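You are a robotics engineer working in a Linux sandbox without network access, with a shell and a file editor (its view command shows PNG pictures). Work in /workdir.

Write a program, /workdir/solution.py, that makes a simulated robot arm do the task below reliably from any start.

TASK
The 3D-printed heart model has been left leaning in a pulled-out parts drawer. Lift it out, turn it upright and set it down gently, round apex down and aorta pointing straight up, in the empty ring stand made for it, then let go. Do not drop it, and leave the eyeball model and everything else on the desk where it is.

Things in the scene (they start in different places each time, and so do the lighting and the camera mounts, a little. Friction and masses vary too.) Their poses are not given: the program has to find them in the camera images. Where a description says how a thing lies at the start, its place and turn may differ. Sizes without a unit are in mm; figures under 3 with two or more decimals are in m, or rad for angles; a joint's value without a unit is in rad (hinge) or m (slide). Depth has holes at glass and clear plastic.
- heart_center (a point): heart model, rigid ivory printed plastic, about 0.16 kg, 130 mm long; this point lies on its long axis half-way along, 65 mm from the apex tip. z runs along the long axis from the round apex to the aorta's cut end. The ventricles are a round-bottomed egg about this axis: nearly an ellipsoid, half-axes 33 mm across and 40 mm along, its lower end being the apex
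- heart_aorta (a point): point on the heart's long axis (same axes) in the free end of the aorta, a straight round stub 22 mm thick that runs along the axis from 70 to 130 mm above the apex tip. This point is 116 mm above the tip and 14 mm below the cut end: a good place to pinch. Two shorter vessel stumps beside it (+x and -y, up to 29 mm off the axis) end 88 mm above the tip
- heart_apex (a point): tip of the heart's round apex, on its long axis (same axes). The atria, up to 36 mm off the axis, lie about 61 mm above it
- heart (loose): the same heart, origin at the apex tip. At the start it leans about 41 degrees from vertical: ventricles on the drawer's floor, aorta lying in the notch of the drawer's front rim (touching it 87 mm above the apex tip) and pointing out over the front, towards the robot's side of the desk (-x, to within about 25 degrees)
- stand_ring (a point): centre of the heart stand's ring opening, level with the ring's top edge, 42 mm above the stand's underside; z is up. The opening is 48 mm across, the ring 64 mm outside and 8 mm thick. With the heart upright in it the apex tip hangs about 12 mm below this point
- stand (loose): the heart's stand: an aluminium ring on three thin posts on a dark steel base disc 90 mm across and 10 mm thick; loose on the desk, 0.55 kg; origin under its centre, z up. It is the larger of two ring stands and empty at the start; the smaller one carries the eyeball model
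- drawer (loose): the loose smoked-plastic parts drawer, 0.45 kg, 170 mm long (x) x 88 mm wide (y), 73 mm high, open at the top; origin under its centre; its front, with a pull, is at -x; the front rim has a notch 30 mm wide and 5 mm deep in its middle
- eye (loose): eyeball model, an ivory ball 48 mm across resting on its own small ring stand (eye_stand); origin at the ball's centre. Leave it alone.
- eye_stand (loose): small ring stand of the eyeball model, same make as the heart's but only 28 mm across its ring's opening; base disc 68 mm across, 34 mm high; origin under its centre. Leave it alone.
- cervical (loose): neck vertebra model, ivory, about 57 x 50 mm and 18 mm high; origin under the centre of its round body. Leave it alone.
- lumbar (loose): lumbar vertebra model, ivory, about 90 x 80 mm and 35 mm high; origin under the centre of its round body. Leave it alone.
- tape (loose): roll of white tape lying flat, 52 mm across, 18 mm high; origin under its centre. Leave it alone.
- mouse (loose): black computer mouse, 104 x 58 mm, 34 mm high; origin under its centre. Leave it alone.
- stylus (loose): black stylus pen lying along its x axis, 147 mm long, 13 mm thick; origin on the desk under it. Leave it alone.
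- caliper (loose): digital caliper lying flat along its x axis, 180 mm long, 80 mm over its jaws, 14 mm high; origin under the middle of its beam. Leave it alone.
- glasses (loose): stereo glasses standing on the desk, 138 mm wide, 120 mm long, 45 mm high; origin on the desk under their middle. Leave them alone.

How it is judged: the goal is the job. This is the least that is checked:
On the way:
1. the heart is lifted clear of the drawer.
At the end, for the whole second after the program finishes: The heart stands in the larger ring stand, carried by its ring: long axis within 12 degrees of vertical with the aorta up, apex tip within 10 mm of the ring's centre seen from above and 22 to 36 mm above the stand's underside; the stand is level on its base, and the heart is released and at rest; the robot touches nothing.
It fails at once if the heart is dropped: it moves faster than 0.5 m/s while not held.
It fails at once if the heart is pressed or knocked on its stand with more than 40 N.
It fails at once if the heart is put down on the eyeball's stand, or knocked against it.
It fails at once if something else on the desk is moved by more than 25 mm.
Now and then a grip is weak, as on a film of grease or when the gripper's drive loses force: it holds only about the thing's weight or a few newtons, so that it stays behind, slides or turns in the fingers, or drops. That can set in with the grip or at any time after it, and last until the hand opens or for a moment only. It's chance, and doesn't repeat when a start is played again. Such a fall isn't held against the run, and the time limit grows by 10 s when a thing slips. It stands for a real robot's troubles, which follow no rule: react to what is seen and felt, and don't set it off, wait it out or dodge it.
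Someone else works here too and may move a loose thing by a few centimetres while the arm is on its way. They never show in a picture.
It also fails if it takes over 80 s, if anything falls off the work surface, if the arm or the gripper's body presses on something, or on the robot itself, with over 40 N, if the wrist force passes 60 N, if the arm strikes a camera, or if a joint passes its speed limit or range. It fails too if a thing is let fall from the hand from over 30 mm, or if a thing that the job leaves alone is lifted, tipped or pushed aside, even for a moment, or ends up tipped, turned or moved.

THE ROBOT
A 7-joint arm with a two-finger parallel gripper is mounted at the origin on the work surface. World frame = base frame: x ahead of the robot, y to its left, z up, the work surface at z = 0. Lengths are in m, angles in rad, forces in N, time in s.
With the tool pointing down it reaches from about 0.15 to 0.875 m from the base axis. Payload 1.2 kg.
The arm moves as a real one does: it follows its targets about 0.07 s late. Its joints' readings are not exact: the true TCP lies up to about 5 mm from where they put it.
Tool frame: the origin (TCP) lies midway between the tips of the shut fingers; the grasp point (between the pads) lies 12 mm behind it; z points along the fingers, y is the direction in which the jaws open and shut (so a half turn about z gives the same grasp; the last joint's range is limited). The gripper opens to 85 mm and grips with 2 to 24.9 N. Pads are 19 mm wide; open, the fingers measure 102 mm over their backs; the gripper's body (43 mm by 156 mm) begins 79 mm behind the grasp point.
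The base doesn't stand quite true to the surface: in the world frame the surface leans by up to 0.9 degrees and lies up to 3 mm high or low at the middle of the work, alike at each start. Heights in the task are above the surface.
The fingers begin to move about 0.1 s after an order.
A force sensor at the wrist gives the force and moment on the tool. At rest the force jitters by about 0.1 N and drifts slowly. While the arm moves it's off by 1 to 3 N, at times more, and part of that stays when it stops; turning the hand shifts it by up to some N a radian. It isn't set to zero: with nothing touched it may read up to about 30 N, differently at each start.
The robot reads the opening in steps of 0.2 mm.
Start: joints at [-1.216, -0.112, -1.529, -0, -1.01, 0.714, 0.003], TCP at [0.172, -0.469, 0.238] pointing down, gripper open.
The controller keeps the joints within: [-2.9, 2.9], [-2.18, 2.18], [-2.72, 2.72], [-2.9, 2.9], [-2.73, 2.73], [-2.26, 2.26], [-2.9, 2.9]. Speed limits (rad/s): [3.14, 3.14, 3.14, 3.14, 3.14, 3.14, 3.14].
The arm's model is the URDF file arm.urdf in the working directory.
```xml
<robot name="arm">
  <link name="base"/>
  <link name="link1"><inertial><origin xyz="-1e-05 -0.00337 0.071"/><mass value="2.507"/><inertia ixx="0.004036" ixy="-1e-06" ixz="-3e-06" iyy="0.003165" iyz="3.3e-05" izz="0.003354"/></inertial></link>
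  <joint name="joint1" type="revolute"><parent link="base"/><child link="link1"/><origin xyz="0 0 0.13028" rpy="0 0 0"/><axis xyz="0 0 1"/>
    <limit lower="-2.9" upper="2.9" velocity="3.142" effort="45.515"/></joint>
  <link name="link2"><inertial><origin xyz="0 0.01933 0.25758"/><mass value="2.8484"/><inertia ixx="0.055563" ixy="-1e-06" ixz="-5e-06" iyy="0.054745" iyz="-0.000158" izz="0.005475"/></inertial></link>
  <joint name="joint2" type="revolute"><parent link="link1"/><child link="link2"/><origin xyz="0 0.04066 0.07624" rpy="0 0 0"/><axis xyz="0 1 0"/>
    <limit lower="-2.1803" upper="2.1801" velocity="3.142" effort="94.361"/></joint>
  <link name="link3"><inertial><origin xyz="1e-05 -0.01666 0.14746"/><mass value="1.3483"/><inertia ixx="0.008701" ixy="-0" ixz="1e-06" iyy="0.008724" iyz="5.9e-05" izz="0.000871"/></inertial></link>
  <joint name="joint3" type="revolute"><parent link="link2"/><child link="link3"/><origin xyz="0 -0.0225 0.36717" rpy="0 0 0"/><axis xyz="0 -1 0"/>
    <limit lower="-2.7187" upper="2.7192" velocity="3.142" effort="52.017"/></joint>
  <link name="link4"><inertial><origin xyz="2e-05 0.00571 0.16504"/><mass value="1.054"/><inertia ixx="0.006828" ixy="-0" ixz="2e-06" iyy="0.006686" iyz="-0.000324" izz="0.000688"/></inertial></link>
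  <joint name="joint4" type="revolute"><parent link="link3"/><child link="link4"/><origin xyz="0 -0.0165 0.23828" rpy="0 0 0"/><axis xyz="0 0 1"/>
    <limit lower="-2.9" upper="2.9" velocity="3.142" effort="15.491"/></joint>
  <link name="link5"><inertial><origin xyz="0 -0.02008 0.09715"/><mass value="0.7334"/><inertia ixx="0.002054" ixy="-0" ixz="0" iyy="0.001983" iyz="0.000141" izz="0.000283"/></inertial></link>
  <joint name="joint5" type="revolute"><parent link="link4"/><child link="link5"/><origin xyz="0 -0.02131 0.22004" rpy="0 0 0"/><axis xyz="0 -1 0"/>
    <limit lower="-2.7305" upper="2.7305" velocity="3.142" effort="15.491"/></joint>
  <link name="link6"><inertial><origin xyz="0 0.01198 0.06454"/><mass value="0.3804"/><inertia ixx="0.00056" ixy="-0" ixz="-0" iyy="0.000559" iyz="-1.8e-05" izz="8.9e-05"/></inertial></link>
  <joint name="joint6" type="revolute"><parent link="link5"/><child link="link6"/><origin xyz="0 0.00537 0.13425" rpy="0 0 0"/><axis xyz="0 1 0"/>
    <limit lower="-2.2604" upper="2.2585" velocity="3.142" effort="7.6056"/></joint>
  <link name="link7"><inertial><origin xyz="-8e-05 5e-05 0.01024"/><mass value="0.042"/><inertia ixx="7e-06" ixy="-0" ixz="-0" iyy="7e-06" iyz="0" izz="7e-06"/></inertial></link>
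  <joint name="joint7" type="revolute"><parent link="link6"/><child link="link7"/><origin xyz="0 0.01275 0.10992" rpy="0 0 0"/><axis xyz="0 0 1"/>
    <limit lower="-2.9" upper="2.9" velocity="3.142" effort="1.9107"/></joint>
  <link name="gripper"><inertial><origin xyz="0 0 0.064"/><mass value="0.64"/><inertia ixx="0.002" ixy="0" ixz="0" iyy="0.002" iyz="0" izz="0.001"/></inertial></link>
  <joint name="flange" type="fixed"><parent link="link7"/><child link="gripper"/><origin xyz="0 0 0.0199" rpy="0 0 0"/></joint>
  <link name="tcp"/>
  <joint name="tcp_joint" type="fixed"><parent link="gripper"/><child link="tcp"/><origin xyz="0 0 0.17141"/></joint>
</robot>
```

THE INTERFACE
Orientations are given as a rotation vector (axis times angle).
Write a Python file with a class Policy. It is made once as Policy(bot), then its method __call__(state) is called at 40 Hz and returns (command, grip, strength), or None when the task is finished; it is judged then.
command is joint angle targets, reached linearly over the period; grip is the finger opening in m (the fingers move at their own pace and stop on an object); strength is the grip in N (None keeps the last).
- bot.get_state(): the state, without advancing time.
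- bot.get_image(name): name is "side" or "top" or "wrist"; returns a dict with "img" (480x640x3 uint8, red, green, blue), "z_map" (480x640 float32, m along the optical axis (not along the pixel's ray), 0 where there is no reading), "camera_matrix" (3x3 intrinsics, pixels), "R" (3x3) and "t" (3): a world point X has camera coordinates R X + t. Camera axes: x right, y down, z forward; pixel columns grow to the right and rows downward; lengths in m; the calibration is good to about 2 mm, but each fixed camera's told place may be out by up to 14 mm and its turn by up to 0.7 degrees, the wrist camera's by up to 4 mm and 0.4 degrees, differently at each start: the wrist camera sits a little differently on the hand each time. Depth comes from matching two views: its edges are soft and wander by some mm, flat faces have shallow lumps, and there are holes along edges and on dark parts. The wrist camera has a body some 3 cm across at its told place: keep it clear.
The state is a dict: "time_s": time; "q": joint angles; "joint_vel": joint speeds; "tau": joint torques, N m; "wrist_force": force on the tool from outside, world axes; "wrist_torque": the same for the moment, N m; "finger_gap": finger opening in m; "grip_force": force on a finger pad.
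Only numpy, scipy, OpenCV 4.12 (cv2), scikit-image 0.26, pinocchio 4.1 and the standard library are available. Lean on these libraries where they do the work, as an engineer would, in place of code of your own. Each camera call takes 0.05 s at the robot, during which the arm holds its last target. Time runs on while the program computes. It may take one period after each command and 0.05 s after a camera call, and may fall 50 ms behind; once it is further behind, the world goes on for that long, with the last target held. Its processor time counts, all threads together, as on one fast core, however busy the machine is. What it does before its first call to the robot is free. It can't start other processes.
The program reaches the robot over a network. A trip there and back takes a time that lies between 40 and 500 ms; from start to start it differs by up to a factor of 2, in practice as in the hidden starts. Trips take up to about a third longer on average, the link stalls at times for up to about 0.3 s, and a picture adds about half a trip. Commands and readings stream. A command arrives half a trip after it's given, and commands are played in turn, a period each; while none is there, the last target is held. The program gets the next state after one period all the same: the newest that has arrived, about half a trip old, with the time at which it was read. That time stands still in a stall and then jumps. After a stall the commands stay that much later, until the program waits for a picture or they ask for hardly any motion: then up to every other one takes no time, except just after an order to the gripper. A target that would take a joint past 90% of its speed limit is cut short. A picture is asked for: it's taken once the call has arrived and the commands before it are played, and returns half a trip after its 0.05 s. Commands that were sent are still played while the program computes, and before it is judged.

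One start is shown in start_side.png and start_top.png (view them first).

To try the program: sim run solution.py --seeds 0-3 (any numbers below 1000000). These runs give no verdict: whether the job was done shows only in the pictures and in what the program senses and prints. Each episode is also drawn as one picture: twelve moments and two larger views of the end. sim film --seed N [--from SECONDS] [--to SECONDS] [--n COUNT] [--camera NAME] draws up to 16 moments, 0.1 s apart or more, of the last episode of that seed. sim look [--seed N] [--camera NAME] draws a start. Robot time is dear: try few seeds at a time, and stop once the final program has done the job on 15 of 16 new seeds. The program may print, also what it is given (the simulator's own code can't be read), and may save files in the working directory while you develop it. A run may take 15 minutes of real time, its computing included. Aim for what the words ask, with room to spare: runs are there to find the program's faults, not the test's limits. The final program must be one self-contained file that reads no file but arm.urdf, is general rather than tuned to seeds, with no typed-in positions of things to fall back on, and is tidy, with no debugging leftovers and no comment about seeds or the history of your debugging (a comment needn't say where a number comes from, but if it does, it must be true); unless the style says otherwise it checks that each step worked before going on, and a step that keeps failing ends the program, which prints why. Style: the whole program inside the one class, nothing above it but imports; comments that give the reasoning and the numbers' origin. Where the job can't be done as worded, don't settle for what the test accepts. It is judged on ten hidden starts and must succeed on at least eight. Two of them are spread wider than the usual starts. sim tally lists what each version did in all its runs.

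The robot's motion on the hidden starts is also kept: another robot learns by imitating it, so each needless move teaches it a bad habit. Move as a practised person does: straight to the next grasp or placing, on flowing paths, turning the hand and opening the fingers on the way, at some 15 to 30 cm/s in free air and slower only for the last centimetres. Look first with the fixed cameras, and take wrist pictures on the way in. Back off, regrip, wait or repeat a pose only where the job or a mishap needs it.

View /workdir/start_side.png

View /workdir/start_top.png

```bash
cd /workdir; ls -la; cat arm.urdf | head -50; sim --help; nproc; which python python3; python3 -c "import numpy, scipy, cv2, pinocchio, matplotlib; print('ok')"
```

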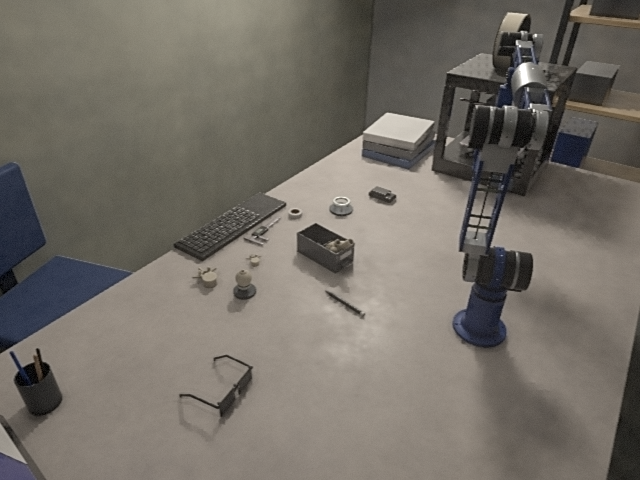

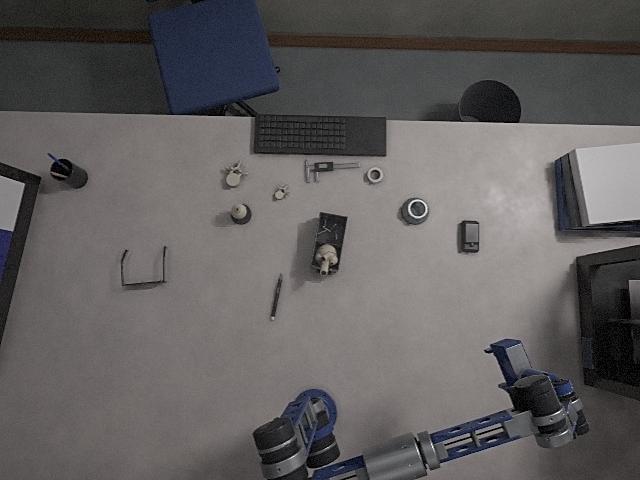

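```text
total 844
drwxr-xr-x  3 agent agent   4096 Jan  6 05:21 .
drwxr-xr-x 23 root  root    4096 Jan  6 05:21 ..
-rw-r--r--  1 agent agent   3453 Jan  1  1970 arm.urdf
drwxr-xr-x  2 agent agent   4096 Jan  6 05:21 pics
-rw-r--r--  1 agent agent 402800 Jan  1  1970 start_side.png
-rw-r--r--  1 agent agent 439043 Jan  1  1970 start_top.png
<robot name="arm">
  <link name="base"/>
  <link name="link1"><inertial><origin xyz="-1e-05 -0.00337 0.071"/><mass value="2.507"/><inertia ixx="0.004036" ixy="-1e-06" ixz="-3e-06" iyy="0.003165" iyz="3.3e-05" izz="0.003354"/></inertial></link>
  <joint name="joint1" type="revolute"><parent link="base"/><child link="link1"/><origin xyz="0 0 0.13028" rpy="0 0 0"/><axis xyz="0 0 1"/>
    <limit lower="-2.9" upper="2.9" velocity="3.142" effort="45.515"/></joint>
  <link name="link2"><inertial><origin xyz="0 0.01933 0.25758"/><mass value="2.8484"/><inertia ixx="0.055563" ixy="-1e-06" ixz="-5e-06" iyy="0.054745" iyz="-0.000158" izz="0.005475"/></inertial></link>
  <joint name="joint2" type="revolute"><parent link="link1"/><child link="link2"/><origin xyz="0 0.04066 0.07624" rpy="0 0 0"/><axis xyz="0 1 0"/>
    <limit lower="-2.1803" upper="2.1801" velocity="3.142" effort="94.361"/></joint>
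  <link name="link3"><inertial><origin xyz="1e-05 -0.01666 0.14746"/><mass value="1.3483"/><inertia ixx="0.008701" ixy="-0" ixz="1e-06" iyy="0.008724" iyz="5.9e-05" izz="0.000871"/></inertial></link>
  <joint name="joint3" type="revolute"><parent link="link2"/><child link="link3"/><origin xyz="0 -0.0225 0.36717" rpy="0 0 0"/><axis xyz="0 -1 0"/>
    <limit lower="-2.7187" upper="2.7192" velocity="3.142" effort="52.017"/></joint>
  <link name="link4"><inertial><origin xyz="2e-05 0.00571 0.16504"/><mass value="1.054"/><inertia ixx="0.006828" ixy="-0" ixz="2e-06" iyy="0.006686" iyz="-0.000324" izz="0.000688"/></inertial></link>
  <joint name="joint4" type="revolute"><parent link="link3"/><child link="link4"/><origin xyz="0 -0.0165 0.23828" rpy="0 0 0"/><axis xyz="0 0 1"/>
    <limit lower="-2.9" upper="2.9" velocity="3.142" effort="15.491"/></joint>
  <link name="link5"><inertial><origin xyz="0 -0.02008 0.09715"/><mass value="0.7334"/><inertia ixx="0.002054" ixy="-0" ixz="0" iyy="0.001983" iyz="0.000141" izz="0.000283"/></inertial></link>
  <joint name="joint5" type="revolute"><parent link="link4"/><child link="link5"/><origin xyz="0 -0.02131 0.22004" rpy="0 0 0"/><axis xyz="0 -1 0"/>
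    <limit lower="-2.7305" upper="2.7305" velocity="3.142" effort="15.491"/></joint>
  <link name="link6"><inertial><origin xyz="0 0.01198 0.06454"/><mass value="0.3804"/><inertia ixx="0.00056" ixy="-0" ixz="-0" iyy="0.000559" iyz="-1.8e-05" izz="8.9e-05"/></inertial></link>
  <joint name="joint6" type="revolute"><parent link="link5"/><child link="link6"/><origin xyz="0 0.00537 0.13425" rpy="0 0 0"/><axis xyz="0 1 0"/>
    <limit lower="-2.2604" upper="2.2585" velocity="3.142" effort="7.6056"/></joint>
  <link name="link7"><inertial><origin xyz="-8e-05 5e-05 0.01024"/><mass value="0.042"/><inertia ixx="7e-06" ixy="-0" ixz="-0" iyy="7e-06" iyz="0" izz="7e-06"/></inertial></link>
  <joint name="joint7" type="revolute"><parent link="link6"/><child link="link7"/><origin xyz="0 0.01275 0.10992" rpy="0 0 0"/><axis xyz="0 0 1"/>
    <limit lower="-2.9" upper="2.9" velocity="3.142" effort="1.9107"/></joint>
  <link name="gripper"><inertial><origin xyz="0 0 0.064"/><mass value="0.64"/><inertia ixx="0.002" ixy="0" ixz="0" iyy="0.002" iyz="0" izz="0.001"/></inertial></link>
  <joint name="flange" type="fixed"><parent link="link7"/><child link="gripper"/><origin xyz="0 0 0.0199" rpy="0 0 0"/></joint>
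  <link name="tcp"/>
  <joint name="tcp_joint" type="fixed"><parent link="gripper"/><child link="tcp"/><origin xyz="0 0 0.17141"/></joint>
</robot>usage: sim [-h] {run,look,film,tally} ...

positional arguments:
  {run,look,film,tally}

options:
  -h, --help            show this help message and exit
4
/bin/python
/bin/python3
Traceback (most recent call last):
  File "<string>", line 1, in <module>
    import numpy, scipy, cv2, pinocchio, matplotlib; print('ok')
    ^^^^^^^^^^^^^^^^^^^^^^^^^^^^^^^^^^^^^^^^^^^^^^^
ModuleNotFoundError: No module named 'matplotlib'
```

```bash
cd /workdir; for c in run look film tally; do sim $c --help; done; ls pics; sim tally
```

```text
usage: sim run [-h] [--seeds SEEDS] [--film] program

positional arguments:
  program

options:
  -h, --help     show this help message and exit
  --seeds SEEDS
  --film
usage: sim look [-h] [--seed SEED] [--camera CAMERA]

options:
  -h, --help       show this help message and exit
  --seed SEED
  --camera CAMERA
usage: sim film [-h] [--seed SEED] [--from START] [--to STOP] [--n N]
                [--camera CAMERA]

options:
  -h, --help       show this help message and exit
  --seed SEED
  --from START
  --to STOP
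  --n N
  --camera CAMERA
usage: sim tally [-h] [program]

positional arguments:
  program

options:
  -h, --help  show this help message and exit
no runs yet
```

```bash
cd /workdir; mkdir -p data; cat > grab.py <<'E'
import numpy as np, pickle, time, os, glob
class Policy:
    def __init__(s,bot):
        s.bot=bot; d={}
        d['s0']=bot.get_state()
        for n in ['top','side','wrist']:
            d[n]=bot.get_image(n); print(n,bot.get_state()['time_s'])
        d['top2']=bot.get_image('top')
        d['s1']=bot.get_state()
        k=len(glob.glob('data/start_*.pkl'))
        pickle.dump(d,open(f'data/start_{k}.pkl','wb'))
        print(k,d['s1'])
    def __call__(s,st): return None
E
sim run grab.py --seeds 0-5; ls data pics
```

```text
seed 0: ran (2.73 s)
  peaks (forces smoothed over 0.04 s; joint_speed as a share of its limit): {'wrist_N': 0.05, 'joint_speed': 0.0}
  printed:
    top 0.25
    side 0.6167
    wrist 0.9667
    0 {'time_s': 1.325, 'q': array([-1.21885107e+00, -1.07914000e-01, -1.52942639e+00,  2.79809577e-06,
           -1.01571179e+00,  7.11214524e-01,  3.12336816e-03]), 'joint_vel': array([ 2.58881587e-04,  1.03060873e-03, -4.12591919e-05, -4.29187513e-04,
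            6.14435965e-05, -1.16014356e-04,  3.45712977e-04]), 'tau': array([ 8.13502891e-02, -1.27968615e+01,  1.80836581e+01, -5.03399465e-01,
            1.26235836e+00,  3.12629944e-02, -5.84623071e-03]), 'wrist_force': array([  6.88873955,  12.84740757, -22.10642984]), 'wrist_torque': array([ 0.44947117, -0.45202725, -0.11972003]), 'grip_force': 0.0, 'finger_gap': 0.084564}
seed 1: ran (3.08 s)
  peaks (forces smoothed over 0.04 s; joint_speed as a share of its limit): {'wrist_N': 0.05, 'joint_speed': 0.0}
  printed:
    top 0.325
    side 0.775
    wrist 1.2
    2 {'time_s': 1.65, 'q': array([-1.21885208e+00, -1.07911102e-01, -1.52942506e+00,  8.38846324e-06,
           -1.01571453e+00,  7.11220435e-01,  3.12568328e-03]), 'joint_vel': array([-0.00023742,  0.00089917, -0.00092176,  0.0002822 ,  0.00017873,
           -0.00042372,  0.00084765]), 'tau': array([ 8.34680666e-02, -1.27973504e+01,  1.80848284e+01, -5.02308824e-01,
            1.27168934e+00,  2.81475524e-02,  2.54211576e-03]), 'wrist_force': array([  1.96368674, -12.31375788,  -5.49603816]), 'wrist_torque': array([-0.14781883, -0.00843979, -0.01990493]), 'grip_force': 0.0, 'finger_gap': 0.084564}
seed 2: ran (2.67 s)
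  peaks (forces smoothed over 0.04 s; joint_speed as a share of its limit): {'wrist_N': 0.05, 'joint_speed': 0.0}
  printed:
    top 0.25
    side 0.5917
    wrist 0.9333
    1 {'time_s': 1.275, 'q': array([-1.21885437e+00, -1.07909499e-01, -1.52942439e+00,  8.22861126e-06,
           -1.01572159e+00,  7.11221647e-01,  3.11980065e-03]), 'joint_vel': array([-3.92910132e-04,  8.08742046e-04,  8.34565734e-05,  7.41659720e-04,
           -8.57076638e-05, -1.57711326e-04, -3.74710406e-04]), 'tau': array([ 8.27361594e-02, -1.27990030e+01,  1.80862289e+01, -5.03534462e-01,
            1.26692280e+00,  2.74870763e-02, -3.94479775e-03]), 'wrist_force': array([ -0.43333693,  -4.98898633, -18.50614947]), 'wrist_torque': array([-0.03113299,  0.26934759, -0.07136099]), 'grip_force': 0.0, 'finger_gap': 0.084564}
seed 3: ran (3.43 s)
  peaks (forces smoothed over 0.04 s; joint_speed as a share of its limit): {'wrist_N': 0.05, 'joint_speed': 0.0}
  printed:
    top 0.375
    side 0.9
    wrist 1.425
    3 {'time_s': 1.9667, 'q': array([-1.21885429e+00, -1.07913822e-01, -1.52942657e+00,  4.03753270e-06,
           -1.01571551e+00,  7.11217778e-01,  3.12323670e-03]), 'joint_vel': array([ 5.88001552e-04,  3.52953024e-04,  8.73745005e-04, -3.33537036e-05,
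            7.30140735e-04,  6.74489508e-04, -1.77720894e-04]), 'tau': array([ 8.39446194e-02, -1.27931609e+01,  1.80869733e+01, -5.10714600e-01,
            1.26732006e+00,  3.09867436e-02,  4.91661251e-03]), 'wrist_force': array([ 6.10826383, -0.35064263,  0.35848621]), 'wrist_torque': array([-0.00441872, -0.07188022, -0.05552971]), 'grip_force': 0.0, 'finger_gap': 0.084564}
seed 4: ran (2.78 s)
  peaks (forces smoothed over 0.04 s; joint_speed as a share of its limit): {'wrist_N': 0.05, 'joint_speed': 0.0}
  printed:
    top 0.275
    side 0.6333
    wrist 1.0083
    4 {'time_s': 1.375, 'q': array([-1.21885494e+00, -1.07912075e-01, -1.52942376e+00,  9.67801291e-06,
           -1.01572153e+00,  7.11220458e-01,  3.12539272e-03]), 'joint_vel': array([-7.17020993e-04, -8.33888275e-05, -8.24153064e-06,  5.26802933e-04,
           -1.17441472e-04,  2.24657354e-04,  8.58412662e-04]), 'tau': array([ 8.54965810e-02, -1.27936008e+01,  1.80886039e+01, -5.06882557e-01,
            1.26243295e+00,  3.44618793e-02,  9.11862715e-04]), 'wrist_force': array([-15.13293771,  -1.32825244,  -4.75200299]), 'wrist_torque': array([-0.00370452,  0.50156349, -0.10074766]), 'grip_force': 0.0, 'finger_gap': 0.084564}
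seed 5: ran (3.32 s)
  peaks (forces smoothed over 0.04 s; joint_speed as a share of its limit): {'wrist_N': 0.05, 'joint_speed': 0.0}
  printed:
    top 0.35
    side 0.8583
    wrist 1.3667
    5 {'time_s': 1.8667, 'q': array([-1.21885113e+00, -1.07911229e-01, -1.52942665e+00,  7.85231343e-06,
           -1.01571444e+00,  7.11217618e-01,  3.12591600e-03]), 'joint_vel': array([-8.65794869e-05, -6.51976876e-04,  2.65755976e-04,  5.91909201e-04,
           -1.40223194e-03, -6.74297736e-04, -3.21252668e-04]), 'tau': array([ 7.83995095e-02, -1.27980633e+01,  1.80868745e+01, -5.06090744e-01,
            1.26214102e+00,  3.73886764e-02, -3.94118264e-03]), 'wrist_force': array([  3.04500517, -15.60736248,  -2.92102684]), 'wrist_torque': array([-0.8725816 , -0.25832329,  0.46707134]), 'grip_force': 0.0, 'finger_gap': 0.084564}
6 run
data:
start_0.pkl
start_1.pkl
start_2.pkl
start_3.pkl
start_4.pkl
start_5.pkl

pics:
```

```bash
cd /workdir; cat > util.py <<'E'
import numpy as np, pickle, cv2, pinocchio as pin
np.set_printoptions(precision=4,suppress=True,linewidth=160)
M=pin.buildModelFromUrdf('arm.urdf');D=M.createData();F=M.getFrameId('tcp')
def fk(q):
    pin.framesForwardKinematics(M,D,np.array(q));T=D.oMf[F];return T.rotation.copy(),T.translation.copy()
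def cloud(im):
    K=im['camera_matrix'];z=im['z_map'];v,u=np.mgrid[:480,:640]
    P=np.stack([(u-K[0,2])/K[0,0]*z,(v-K[1,2])/K[1,1]*z,z],-1)
    return (P-im['t'])@im['R']
def proj(im,X):
    c=np.asarray(X)@im['R'].T+im['t'];p=c@im['camera_matrix'].T;return p[...,:2]/p[...,2:]
def hmap(im,lo=-0.02,hi=0.13):
    P=cloud(im);h=cv2.applyColorMap(np.clip((P[...,2]-lo)/(hi-lo)*255,0,255).astype('uint8'),cv2.COLORMAP_TURBO);h[im['z_map']==0]=0;return h
E
cat > v1.py <<'E'
from util import *
rows=[]
for k in range(6):
    d=pickle.load(open(f'data/start_{k}.pkl','rb'))
    for n in ['top','side','wrist']:
        im=d[n]
        if k<2: print(n,im['camera_matrix'],im['R'],-im['R'].T@im['t'])
    R,p=fk(d['s1']['q']);im=d['wrist']
    print('cam in tool',R.T@(-im['R'].T@im['t']-p),'\n',R.T@im['R'].T, R,p)
    im=d['top'];c=(slice(130,340),slice(180,500))
    rows.append(np.hstack([cv2.resize(x[c],None,fx=2.5,fy=2.5,interpolation=cv2.INTER_NEAREST) for x in (im['img'][...,::-1],hmap(im))]))
cv2.imwrite('a.png',np.vstack(rows[:3]));cv2.imwrite('b.png',np.vstack(rows[3:]))
cv2.imwrite('c.png',np.vstack([np.hstack([d[n]['img'][...,::-1],hmap(d[n])]) for n in ['side','wrist']]))
E
python v1.py
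```

View /workdir/a.png

View /workdir/b.png

View /workdir/c.png

```text
top [[449.3408   0.     312.7308]
 [  0.     449.3408 237.5164]
 [  0.       0.       1.    ]] [[-0.013  -0.9999  0.0011]
 [-0.9881  0.0127 -0.1534]
 [ 0.1533 -0.0031 -0.9882]] [0.321  0.0135 1.4443]
side [[482.4459   0.     313.9147]
 [  0.     482.4459 238.5605]
 [  0.       0.       1.    ]] [[-0.818  -0.5748  0.0235]
 [-0.3424  0.4536 -0.8228]
 [ 0.4623 -0.6811 -0.5678]] [-0.166   1.0344  0.9163]
wrist [[349.7731   0.     320.842 ]
 [  0.     349.7731 239.3627]
 [  0.       0.       1.    ]] [[-0.9394 -0.3428  0.0004]
 [-0.3256  0.8927  0.3116]
 [-0.1072  0.2926 -0.9502]] [ 0.2068 -0.5466  0.3861]
cam in tool [-0.0848  0.0075 -0.1505] 
 [[-0.0011  0.9523  0.3051]
 [-1.     -0.0009 -0.0007]
 [-0.0004 -0.3051  0.9523]] [[-0.3418  0.9398 -0.0024]
 [ 0.9398  0.3418  0.0064]
 [ 0.0068 -0.     -1.    ]] [ 0.1704 -0.4685  0.2362]
top [[449.3408   0.     312.7308]
 [  0.     449.3408 237.5164]
 [  0.       0.       1.    ]] [[ 0.0133 -0.9997  0.0215]
 [-0.9868 -0.0166 -0.1609]
 [ 0.1612 -0.0191 -0.9867]] [0.3123 0.0403 1.4733]
side [[482.4459   0.     313.9147]
 [  0.     482.4459 238.5605]
 [  0.       0.       1.    ]] [[-0.8208 -0.5712  0.0031]
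 [-0.3268  0.4651 -0.8228]
 [ 0.4685 -0.6763 -0.5684]] [-0.1674  1.0568  0.9549]
wrist [[349.7731   0.     320.842 ]
 [  0.     349.7731 239.3627]
 [  0.       0.       1.    ]] [[-0.9394 -0.3428  0.0004]
 [-0.3256  0.8927  0.3116]
 [-0.1072  0.2926 -0.9502]] [ 0.2069 -0.5466  0.3861]
cam in tool [-0.0848  0.0075 -0.1505] 
 [[-0.0011  0.9523  0.305 ]
 [-1.     -0.0009 -0.0007]
 [-0.0004 -0.305   0.9523]] [[-0.3418  0.9398 -0.0024]
 [ 0.9398  0.3418  0.0064]
 [ 0.0069 -0.     -1.    ]] [ 0.1704 -0.4685  0.2362]
cam in tool [-0.0848  0.0075 -0.1505] 
 [[-0.0011  0.9523  0.3051]
 [-1.     -0.0009 -0.0007]
 [-0.0004 -0.3051  0.9523]] [[-0.3418  0.9398 -0.0024]
 [ 0.9398  0.3418  0.0064]
 [ 0.0069 -0.     -1.    ]] [ 0.1704 -0.4685  0.2362]
cam in tool [-0.0848  0.0075 -0.1505] 
 [[-0.0011  0.9523  0.3051]
 [-1.     -0.0009 -0.0007]
 [-0.0004 -0.3051  0.9523]] [[-0.3418  0.9398 -0.0024]
 [ 0.9398  0.3418  0.0064]
 [ 0.0069 -0.     -1.    ]] [ 0.1704 -0.4685  0.2362]
cam in tool [-0.0848  0.0075 -0.1505] 
 [[-0.0011  0.9523  0.3051]
 [-1.     -0.0009 -0.0007]
 [-0.0004 -0.3051  0.9523]] [[-0.3418  0.9398 -0.0024]
 [ 0.9398  0.3418  0.0064]
 [ 0.0069 -0.     -1.    ]] [ 0.1704 -0.4685  0.2362]
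cam in tool [-0.0848  0.0075 -0.1505] 
 [[-0.0011  0.9523  0.3051]
 [-1.     -0.0009 -0.0007]
 [-0.0004 -0.3051  0.9523]] [[-0.3418  0.9398 -0.0024]
 [ 0.9398  0.3418  0.0064]
 [ 0.0069 -0.     -1.    ]] [ 0.1704 -0.4685  0.2362]
```

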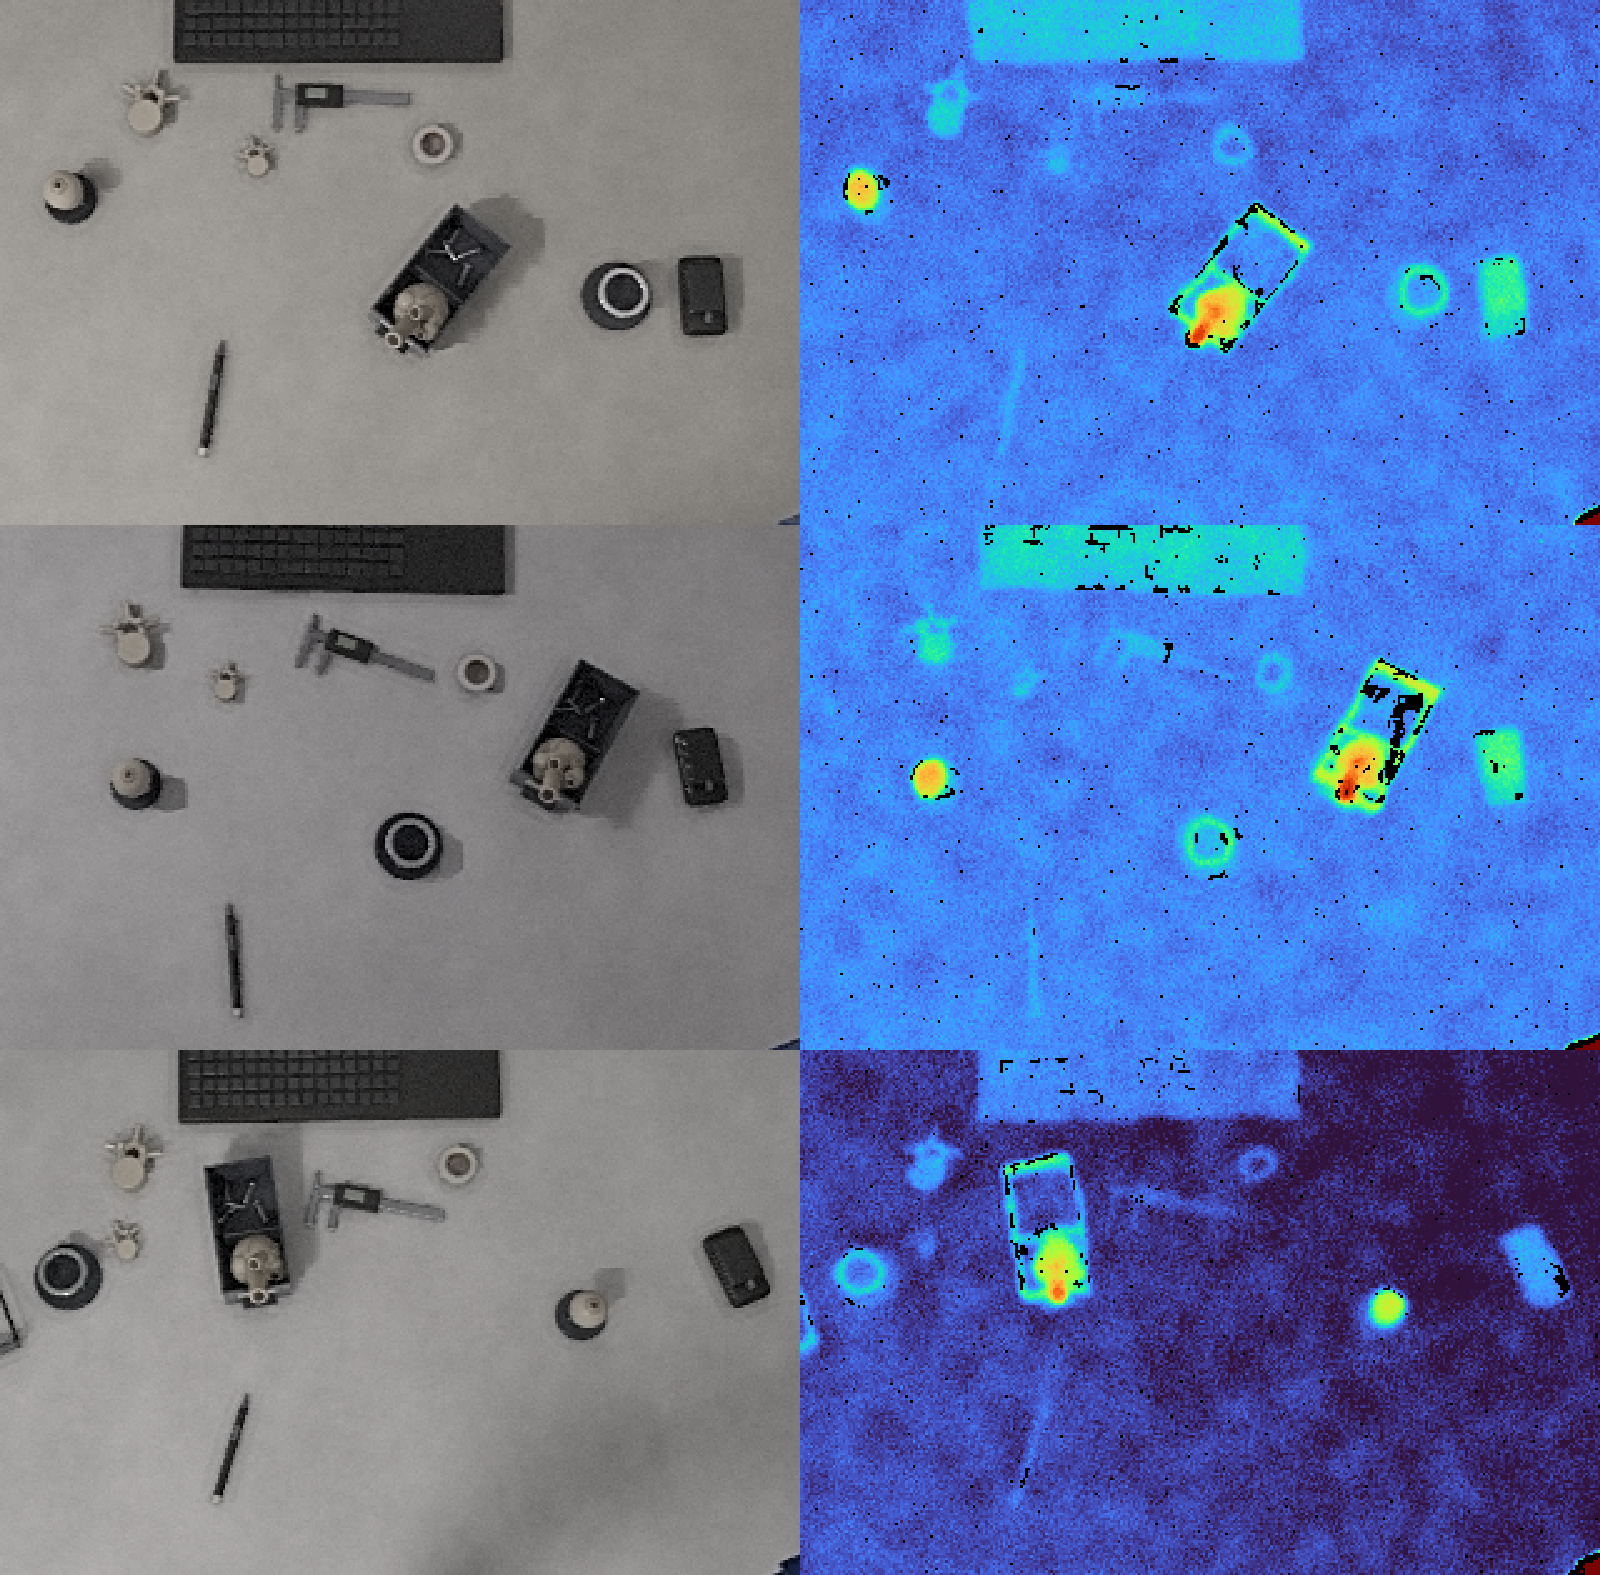

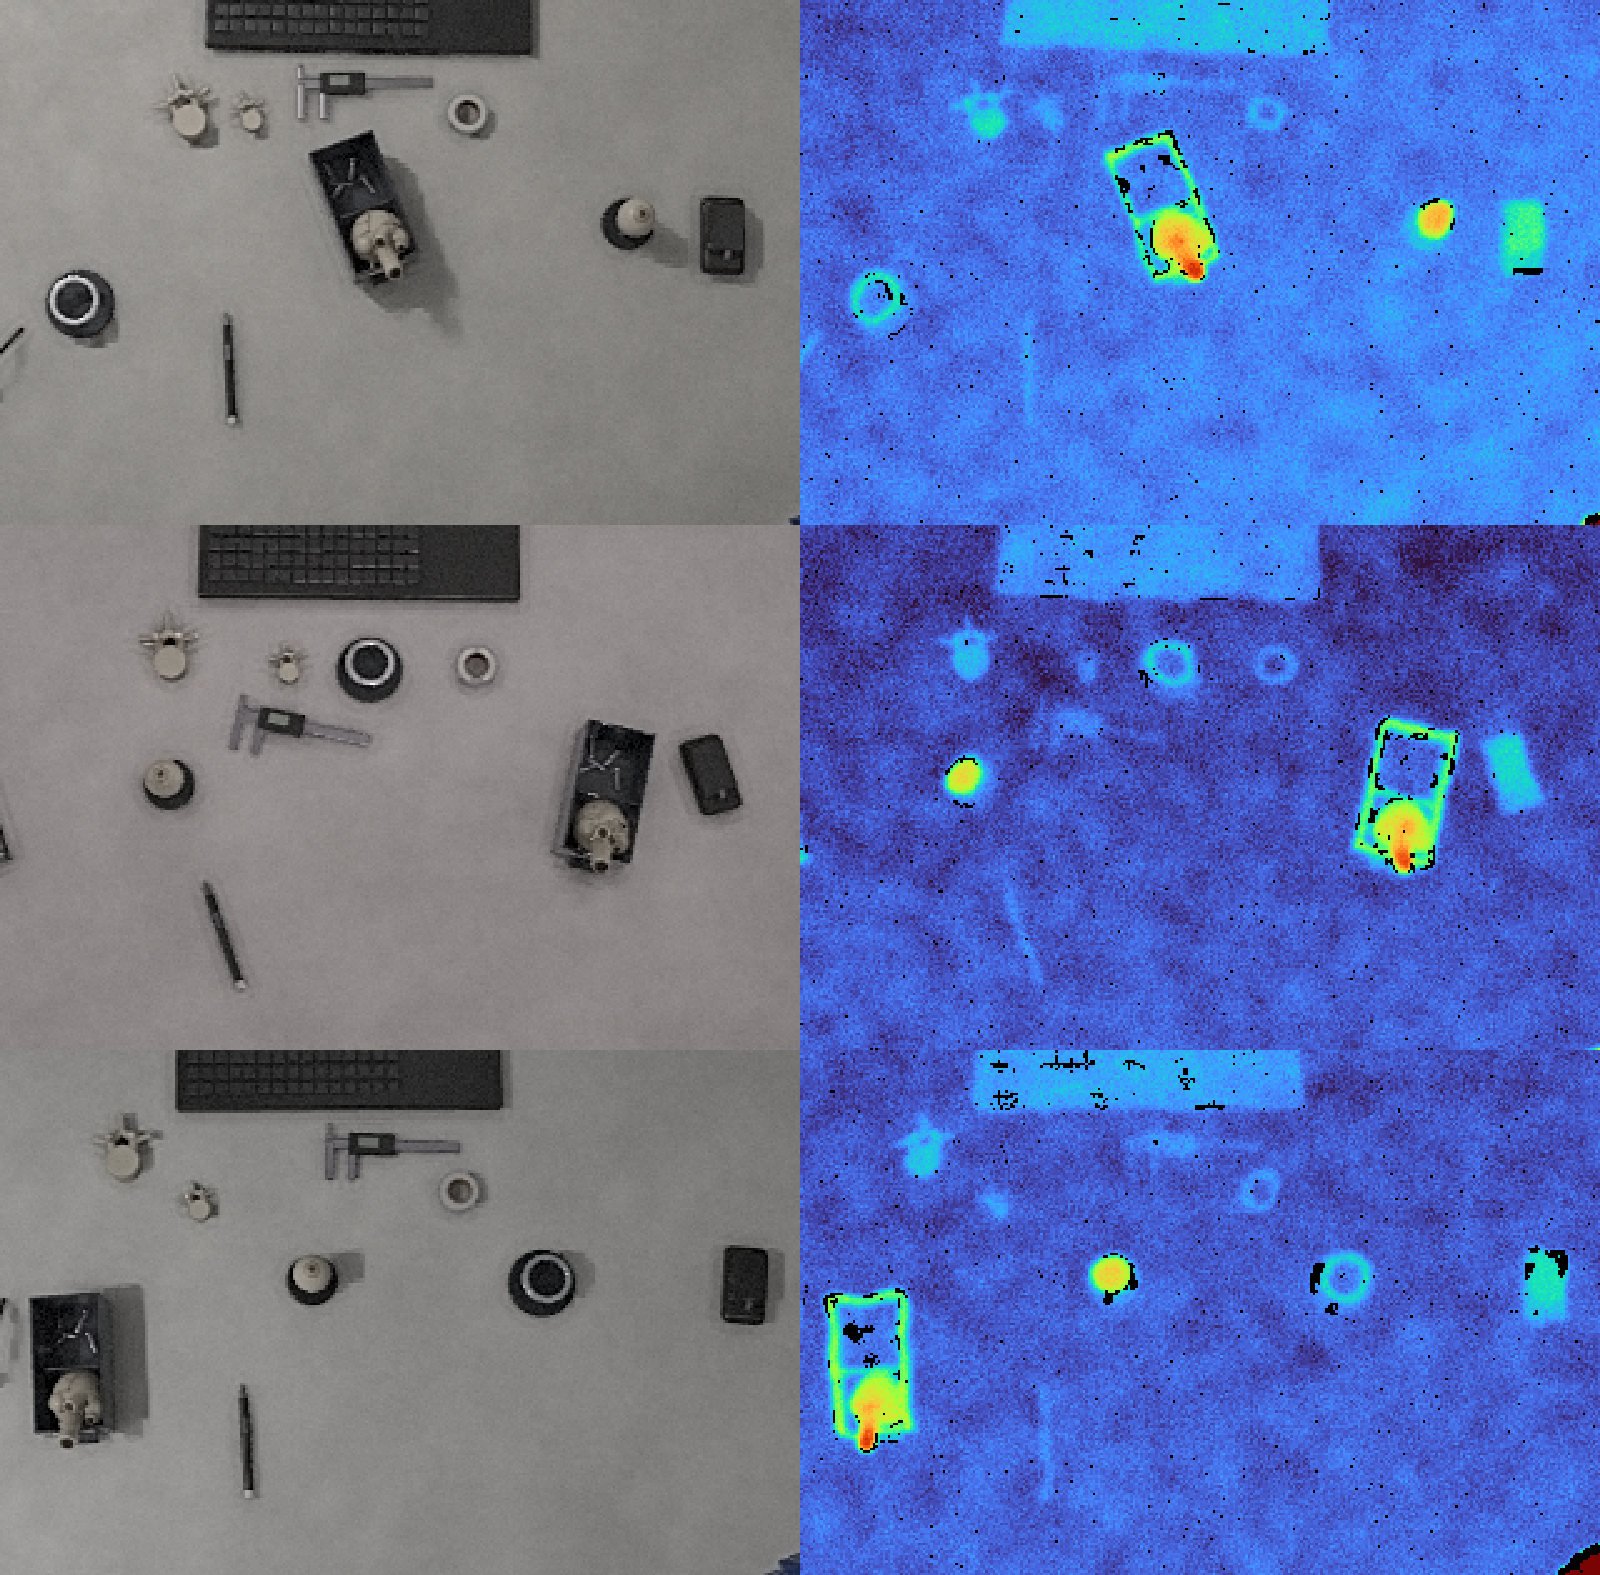

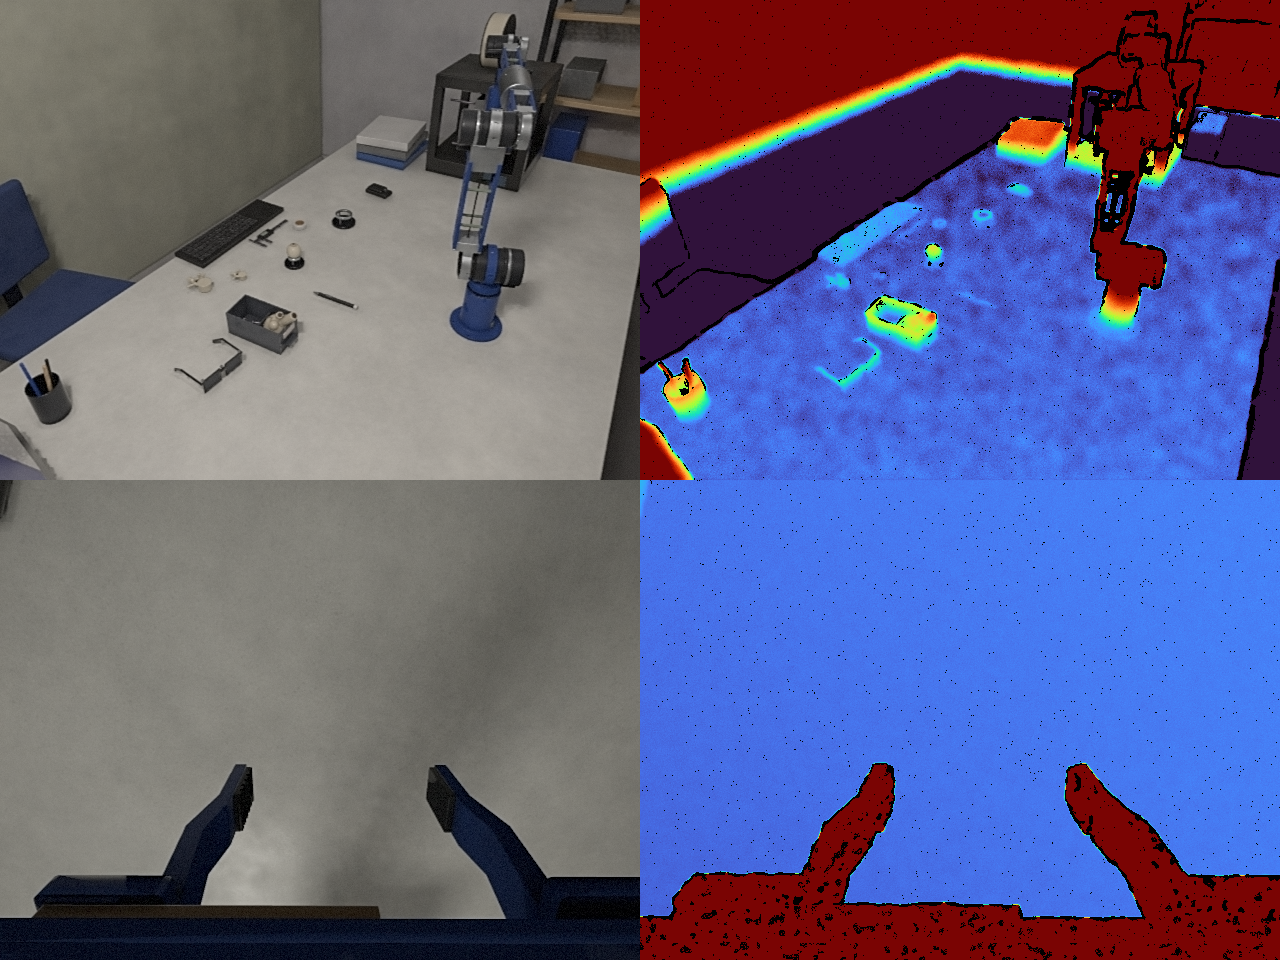

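```bash
cd /workdir; cat > grab2.py <<'E'
import numpy as np, pickle, cv2, pinocchio as pin, time
from scipy import ndimage as ni
from scipy.spatial.transform import Rotation as Ro, Slerp
class Policy:
    def __init__(s,bot):
        s.bot=bot; s.M=pin.buildModelFromUrdf('arm.urdf');s.D=s.M.createData();s.F=s.M.getFrameId('tcp')
        s.g=s.run(); s.log=[]; s.ims=[]; s.grip=0.085
    def fk(s,q):
        pin.framesForwardKinematics(s.M,s.D,q);T=s.D.oMf[s.F];return T.rotation.copy(),T.translation.copy()
    def ik(s,R,p,q):
        q=q.copy()
        for i in range(30):
            Rc,pc=s.fk(q);e=np.r_[p-pc,pin.log3(R@Rc.T)]
            J=pin.computeFrameJacobian(s.M,s.D,q,s.F,pin.LOCAL_WORLD_ALIGNED);Ji=J.T@np.linalg.inv(J@J.T+1e-5*np.eye(6))
            g=np.zeros(7);c=(q[4]+1.4*q[5]);g[4]=-c*.2;g[5]=-c*.28
            q+=Ji@e+(np.eye(7)-Ji@J)@g
            if np.abs(e).max()<1e-5 and i>2:break
        return q
    def move(s,R,p,T):
        R0,p0=s.fk(s.q);w=pin.log3(R@R0.T);n=int(T*40)
        for i in range(1,n+1):
            u=i/n;u=u**3*(10-15*u+6*u*u)
            s.q=s.ik(pin.exp3(w*u)@R0,p0+(p-p0)*u,s.q);yield
    def pic(s,n):
        im=s.bot.get_image(n);im['name']=n;im['st']=s.bot.get_state();im['qc']=s.q.copy();s.ims.append(im);return im
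    def run(s):
        s.q=s.st['q'].copy()
        s.pic('wrist')
        im=s.pic('top')
        K=im['camera_matrix'];z=im['z_map'];v,u=np.mgrid[:480,:640]
        P=(np.stack([(u-K[0,2])/K[0,0]*z,(v-K[1,2])/K[1,1]*z,z],-1)-im['t'])@im['R']
        m=(z>0)&(P[...,0]>.3)&(P[...,0]<.75)&(abs(P[...,1])<.5)
        A=np.c_[P[m][:,:2],np.ones(m.sum())];k=np.ones(len(A),bool)
        for i in range(4):
            c=np.linalg.lstsq(A[k],P[m][k,2],rcond=None)[0];k=abs(A@c-P[m][:,2])<.008
        h=np.where(m,P[...,2]-P[...,:2]@c[:2]-c[2],0);hs=ni.gaussian_filter(h,1)
        tip=P[np.unravel_index(hs.argmax(),h.shape)]
        g=im['img'].astype(float)
        b=m&(np.linalg.norm(P[...,:2]-tip[:2],axis=-1)<.1)&(h>.055)&(g[...,0]>g[...,2]*1.08)&(g[...,0]>70)
        d=tip[:2]-P[b][:,:2].mean(0);d/=np.linalg.norm(d)
        a=np.r_[d*np.sin(.716),np.cos(.716)];tip=np.r_[tip[:2],.108]
        def frame(a,d):
            zt=-a;y=np.array([d[1],-d[0],0]);return np.c_[np.cross(y,zt),y,zt]
        R=frame(a,d);print(tip,a,R[:,0])
        yield from s.move(R,tip+a*.11,3);s.pic('wrist')
        s.grip=.05
        yield from s.move(R,tip+a*.06,.8);s.pic('wrist')
        yield from s.move(R,tip+a*.025,.8);s.pic('wrist');s.pic('top');s.pic('side')
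        print(s.q,s.st['q'])
        for t,yaw in((0.,.0),(.2,1.),(.2,-1.)):
            dd=Ro.from_rotvec([0,0,yaw]).apply(np.r_[d,0])[:2]
            aa=np.r_[dd*np.sin(t),np.cos(t)]
            yield from s.move(frame(aa,dd),tip-a*.04+aa*.12,1.6);s.pic('wrist')
        # ring
        r=np.hypot(*np.mgrid[-16:17,-16:17])*.0031
        ker=((r>.024)&(r<.032))*1.;ker/=ker.sum();k2=(r<.018)*1.;k2/=k2.sum()
        gr=g.mean(-1);sc=cv2.filter2D(gr,-1,ker-k2)*cv2.filter2D(np.clip(h,0,.04),-1,ker)*(ni.maximum_filter(hs,21)<.055)*m
        ring=P[np.unravel_index(sc.argmax(),h.shape)];print(ring)
        d=-ring[:2]/np.linalg.norm(ring[:2]);R=frame(np.array([0,0,1.]),d)
        yield from s.move(R,np.r_[ring[:2],.24],2.5);s.pic('wrist')
        yield from s.move(R,np.r_[ring[:2],.18],1);s.pic('wrist')
        pickle.dump((s.ims,s.log),open('data/g2_%d_%d.pkl'%(tip[0]*100,tip[1]*100),'wb'))
    def __call__(s,st):
        s.st=st
        try: next(s.g)
        except StopIteration: return None
        s.log.append((st,s.q.copy()))
        return s.q,s.grip,20
E
sim run grab2.py --seeds 0,3,5; ls data pics
```

```text
seed 0: ran (18.75 s, 0.07 s of it while the program computed)
  peaks (forces smoothed over 0.04 s; joint_speed as a share of its limit): {'wrist_N': 1.18, 'joint_speed': 0.9}
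  printed:
    [ 0.45027742 -0.06790841  0.108     ] [-0.48781957  0.43915431  0.75443725] [-0.56070209  0.50476601 -0.65637218]
    [ 0.44727569 -0.76846637 -2.42892479 -0.69426513 -0.72847855  0.52034016
      1.32882688] [ 0.47041556 -0.78406278 -2.42316427 -0.69331506 -0.74669068  0.53307845
      1.33149977]
    [ 0.50838631 -0.36599664  0.00614495]
seed 3: ran (20.84 s, 0.07 s of it while the program computed)
  peaks (forces smoothed over 0.04 s; joint_speed as a share of its limit): {'wrist_N': 0.99, 'joint_speed': 0.91}; upsets: ['stand was moved 25 mm at 16.4 s']
  printed:
    [ 0.5087545  -0.04589876  0.108     ] [-0.60959176 -0.24335639  0.75443725] [-0.70066761 -0.27971497 -0.65637218]
    [-0.51789448 -0.65167741 -2.36744727  0.64132364 -0.60147497  0.4296241
     -1.1241435 ] [-0.5571554  -0.69328365 -2.36227092  0.63586786 -0.63531242  0.45355598
     -1.12287272]
    [0.47382163 0.36776365 0.0059863 ]
seed 5: ran (20.47 s, 0.06 s of it while the program computed)
  peaks (forces smoothed over 0.04 s; joint_speed as a share of its limit): {'wrist_N': 9.95, 'joint_speed': 0.91}
  printed:
    [0.37752672 0.33297113 0.108     ] [-0.65514785  0.0400716   0.75443725] [-0.75303     0.04605849 -0.65637218]
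    [ 1.28931409 -0.42634273 -2.22114814 -0.73840392 -0.73397037  0.52426341
      1.55502859] [ 1.32214317 -0.44738728 -2.21034122 -0.73239019 -0.75970171  0.54463542
      1.55567224]
    [ 0.57914854 -0.26994447  0.00277198]
seed 0 drawn, picture: /workdir/pics/film_9_0.png
seed 3 drawn, picture: /workdir/pics/film_9_3.png
seed 5 drawn, picture: /workdir/pics/film_9_5.png
3 run
data:
g2_37_33.pkl
g2_45_-6.pkl
g2_50_-4.pkl
start_0.pkl
start_1.pkl
start_2.pkl
start_3.pkl
start_4.pkl
start_5.pkl

pics:
film_9_0.png
film_9_3.png
film_9_5.png
```

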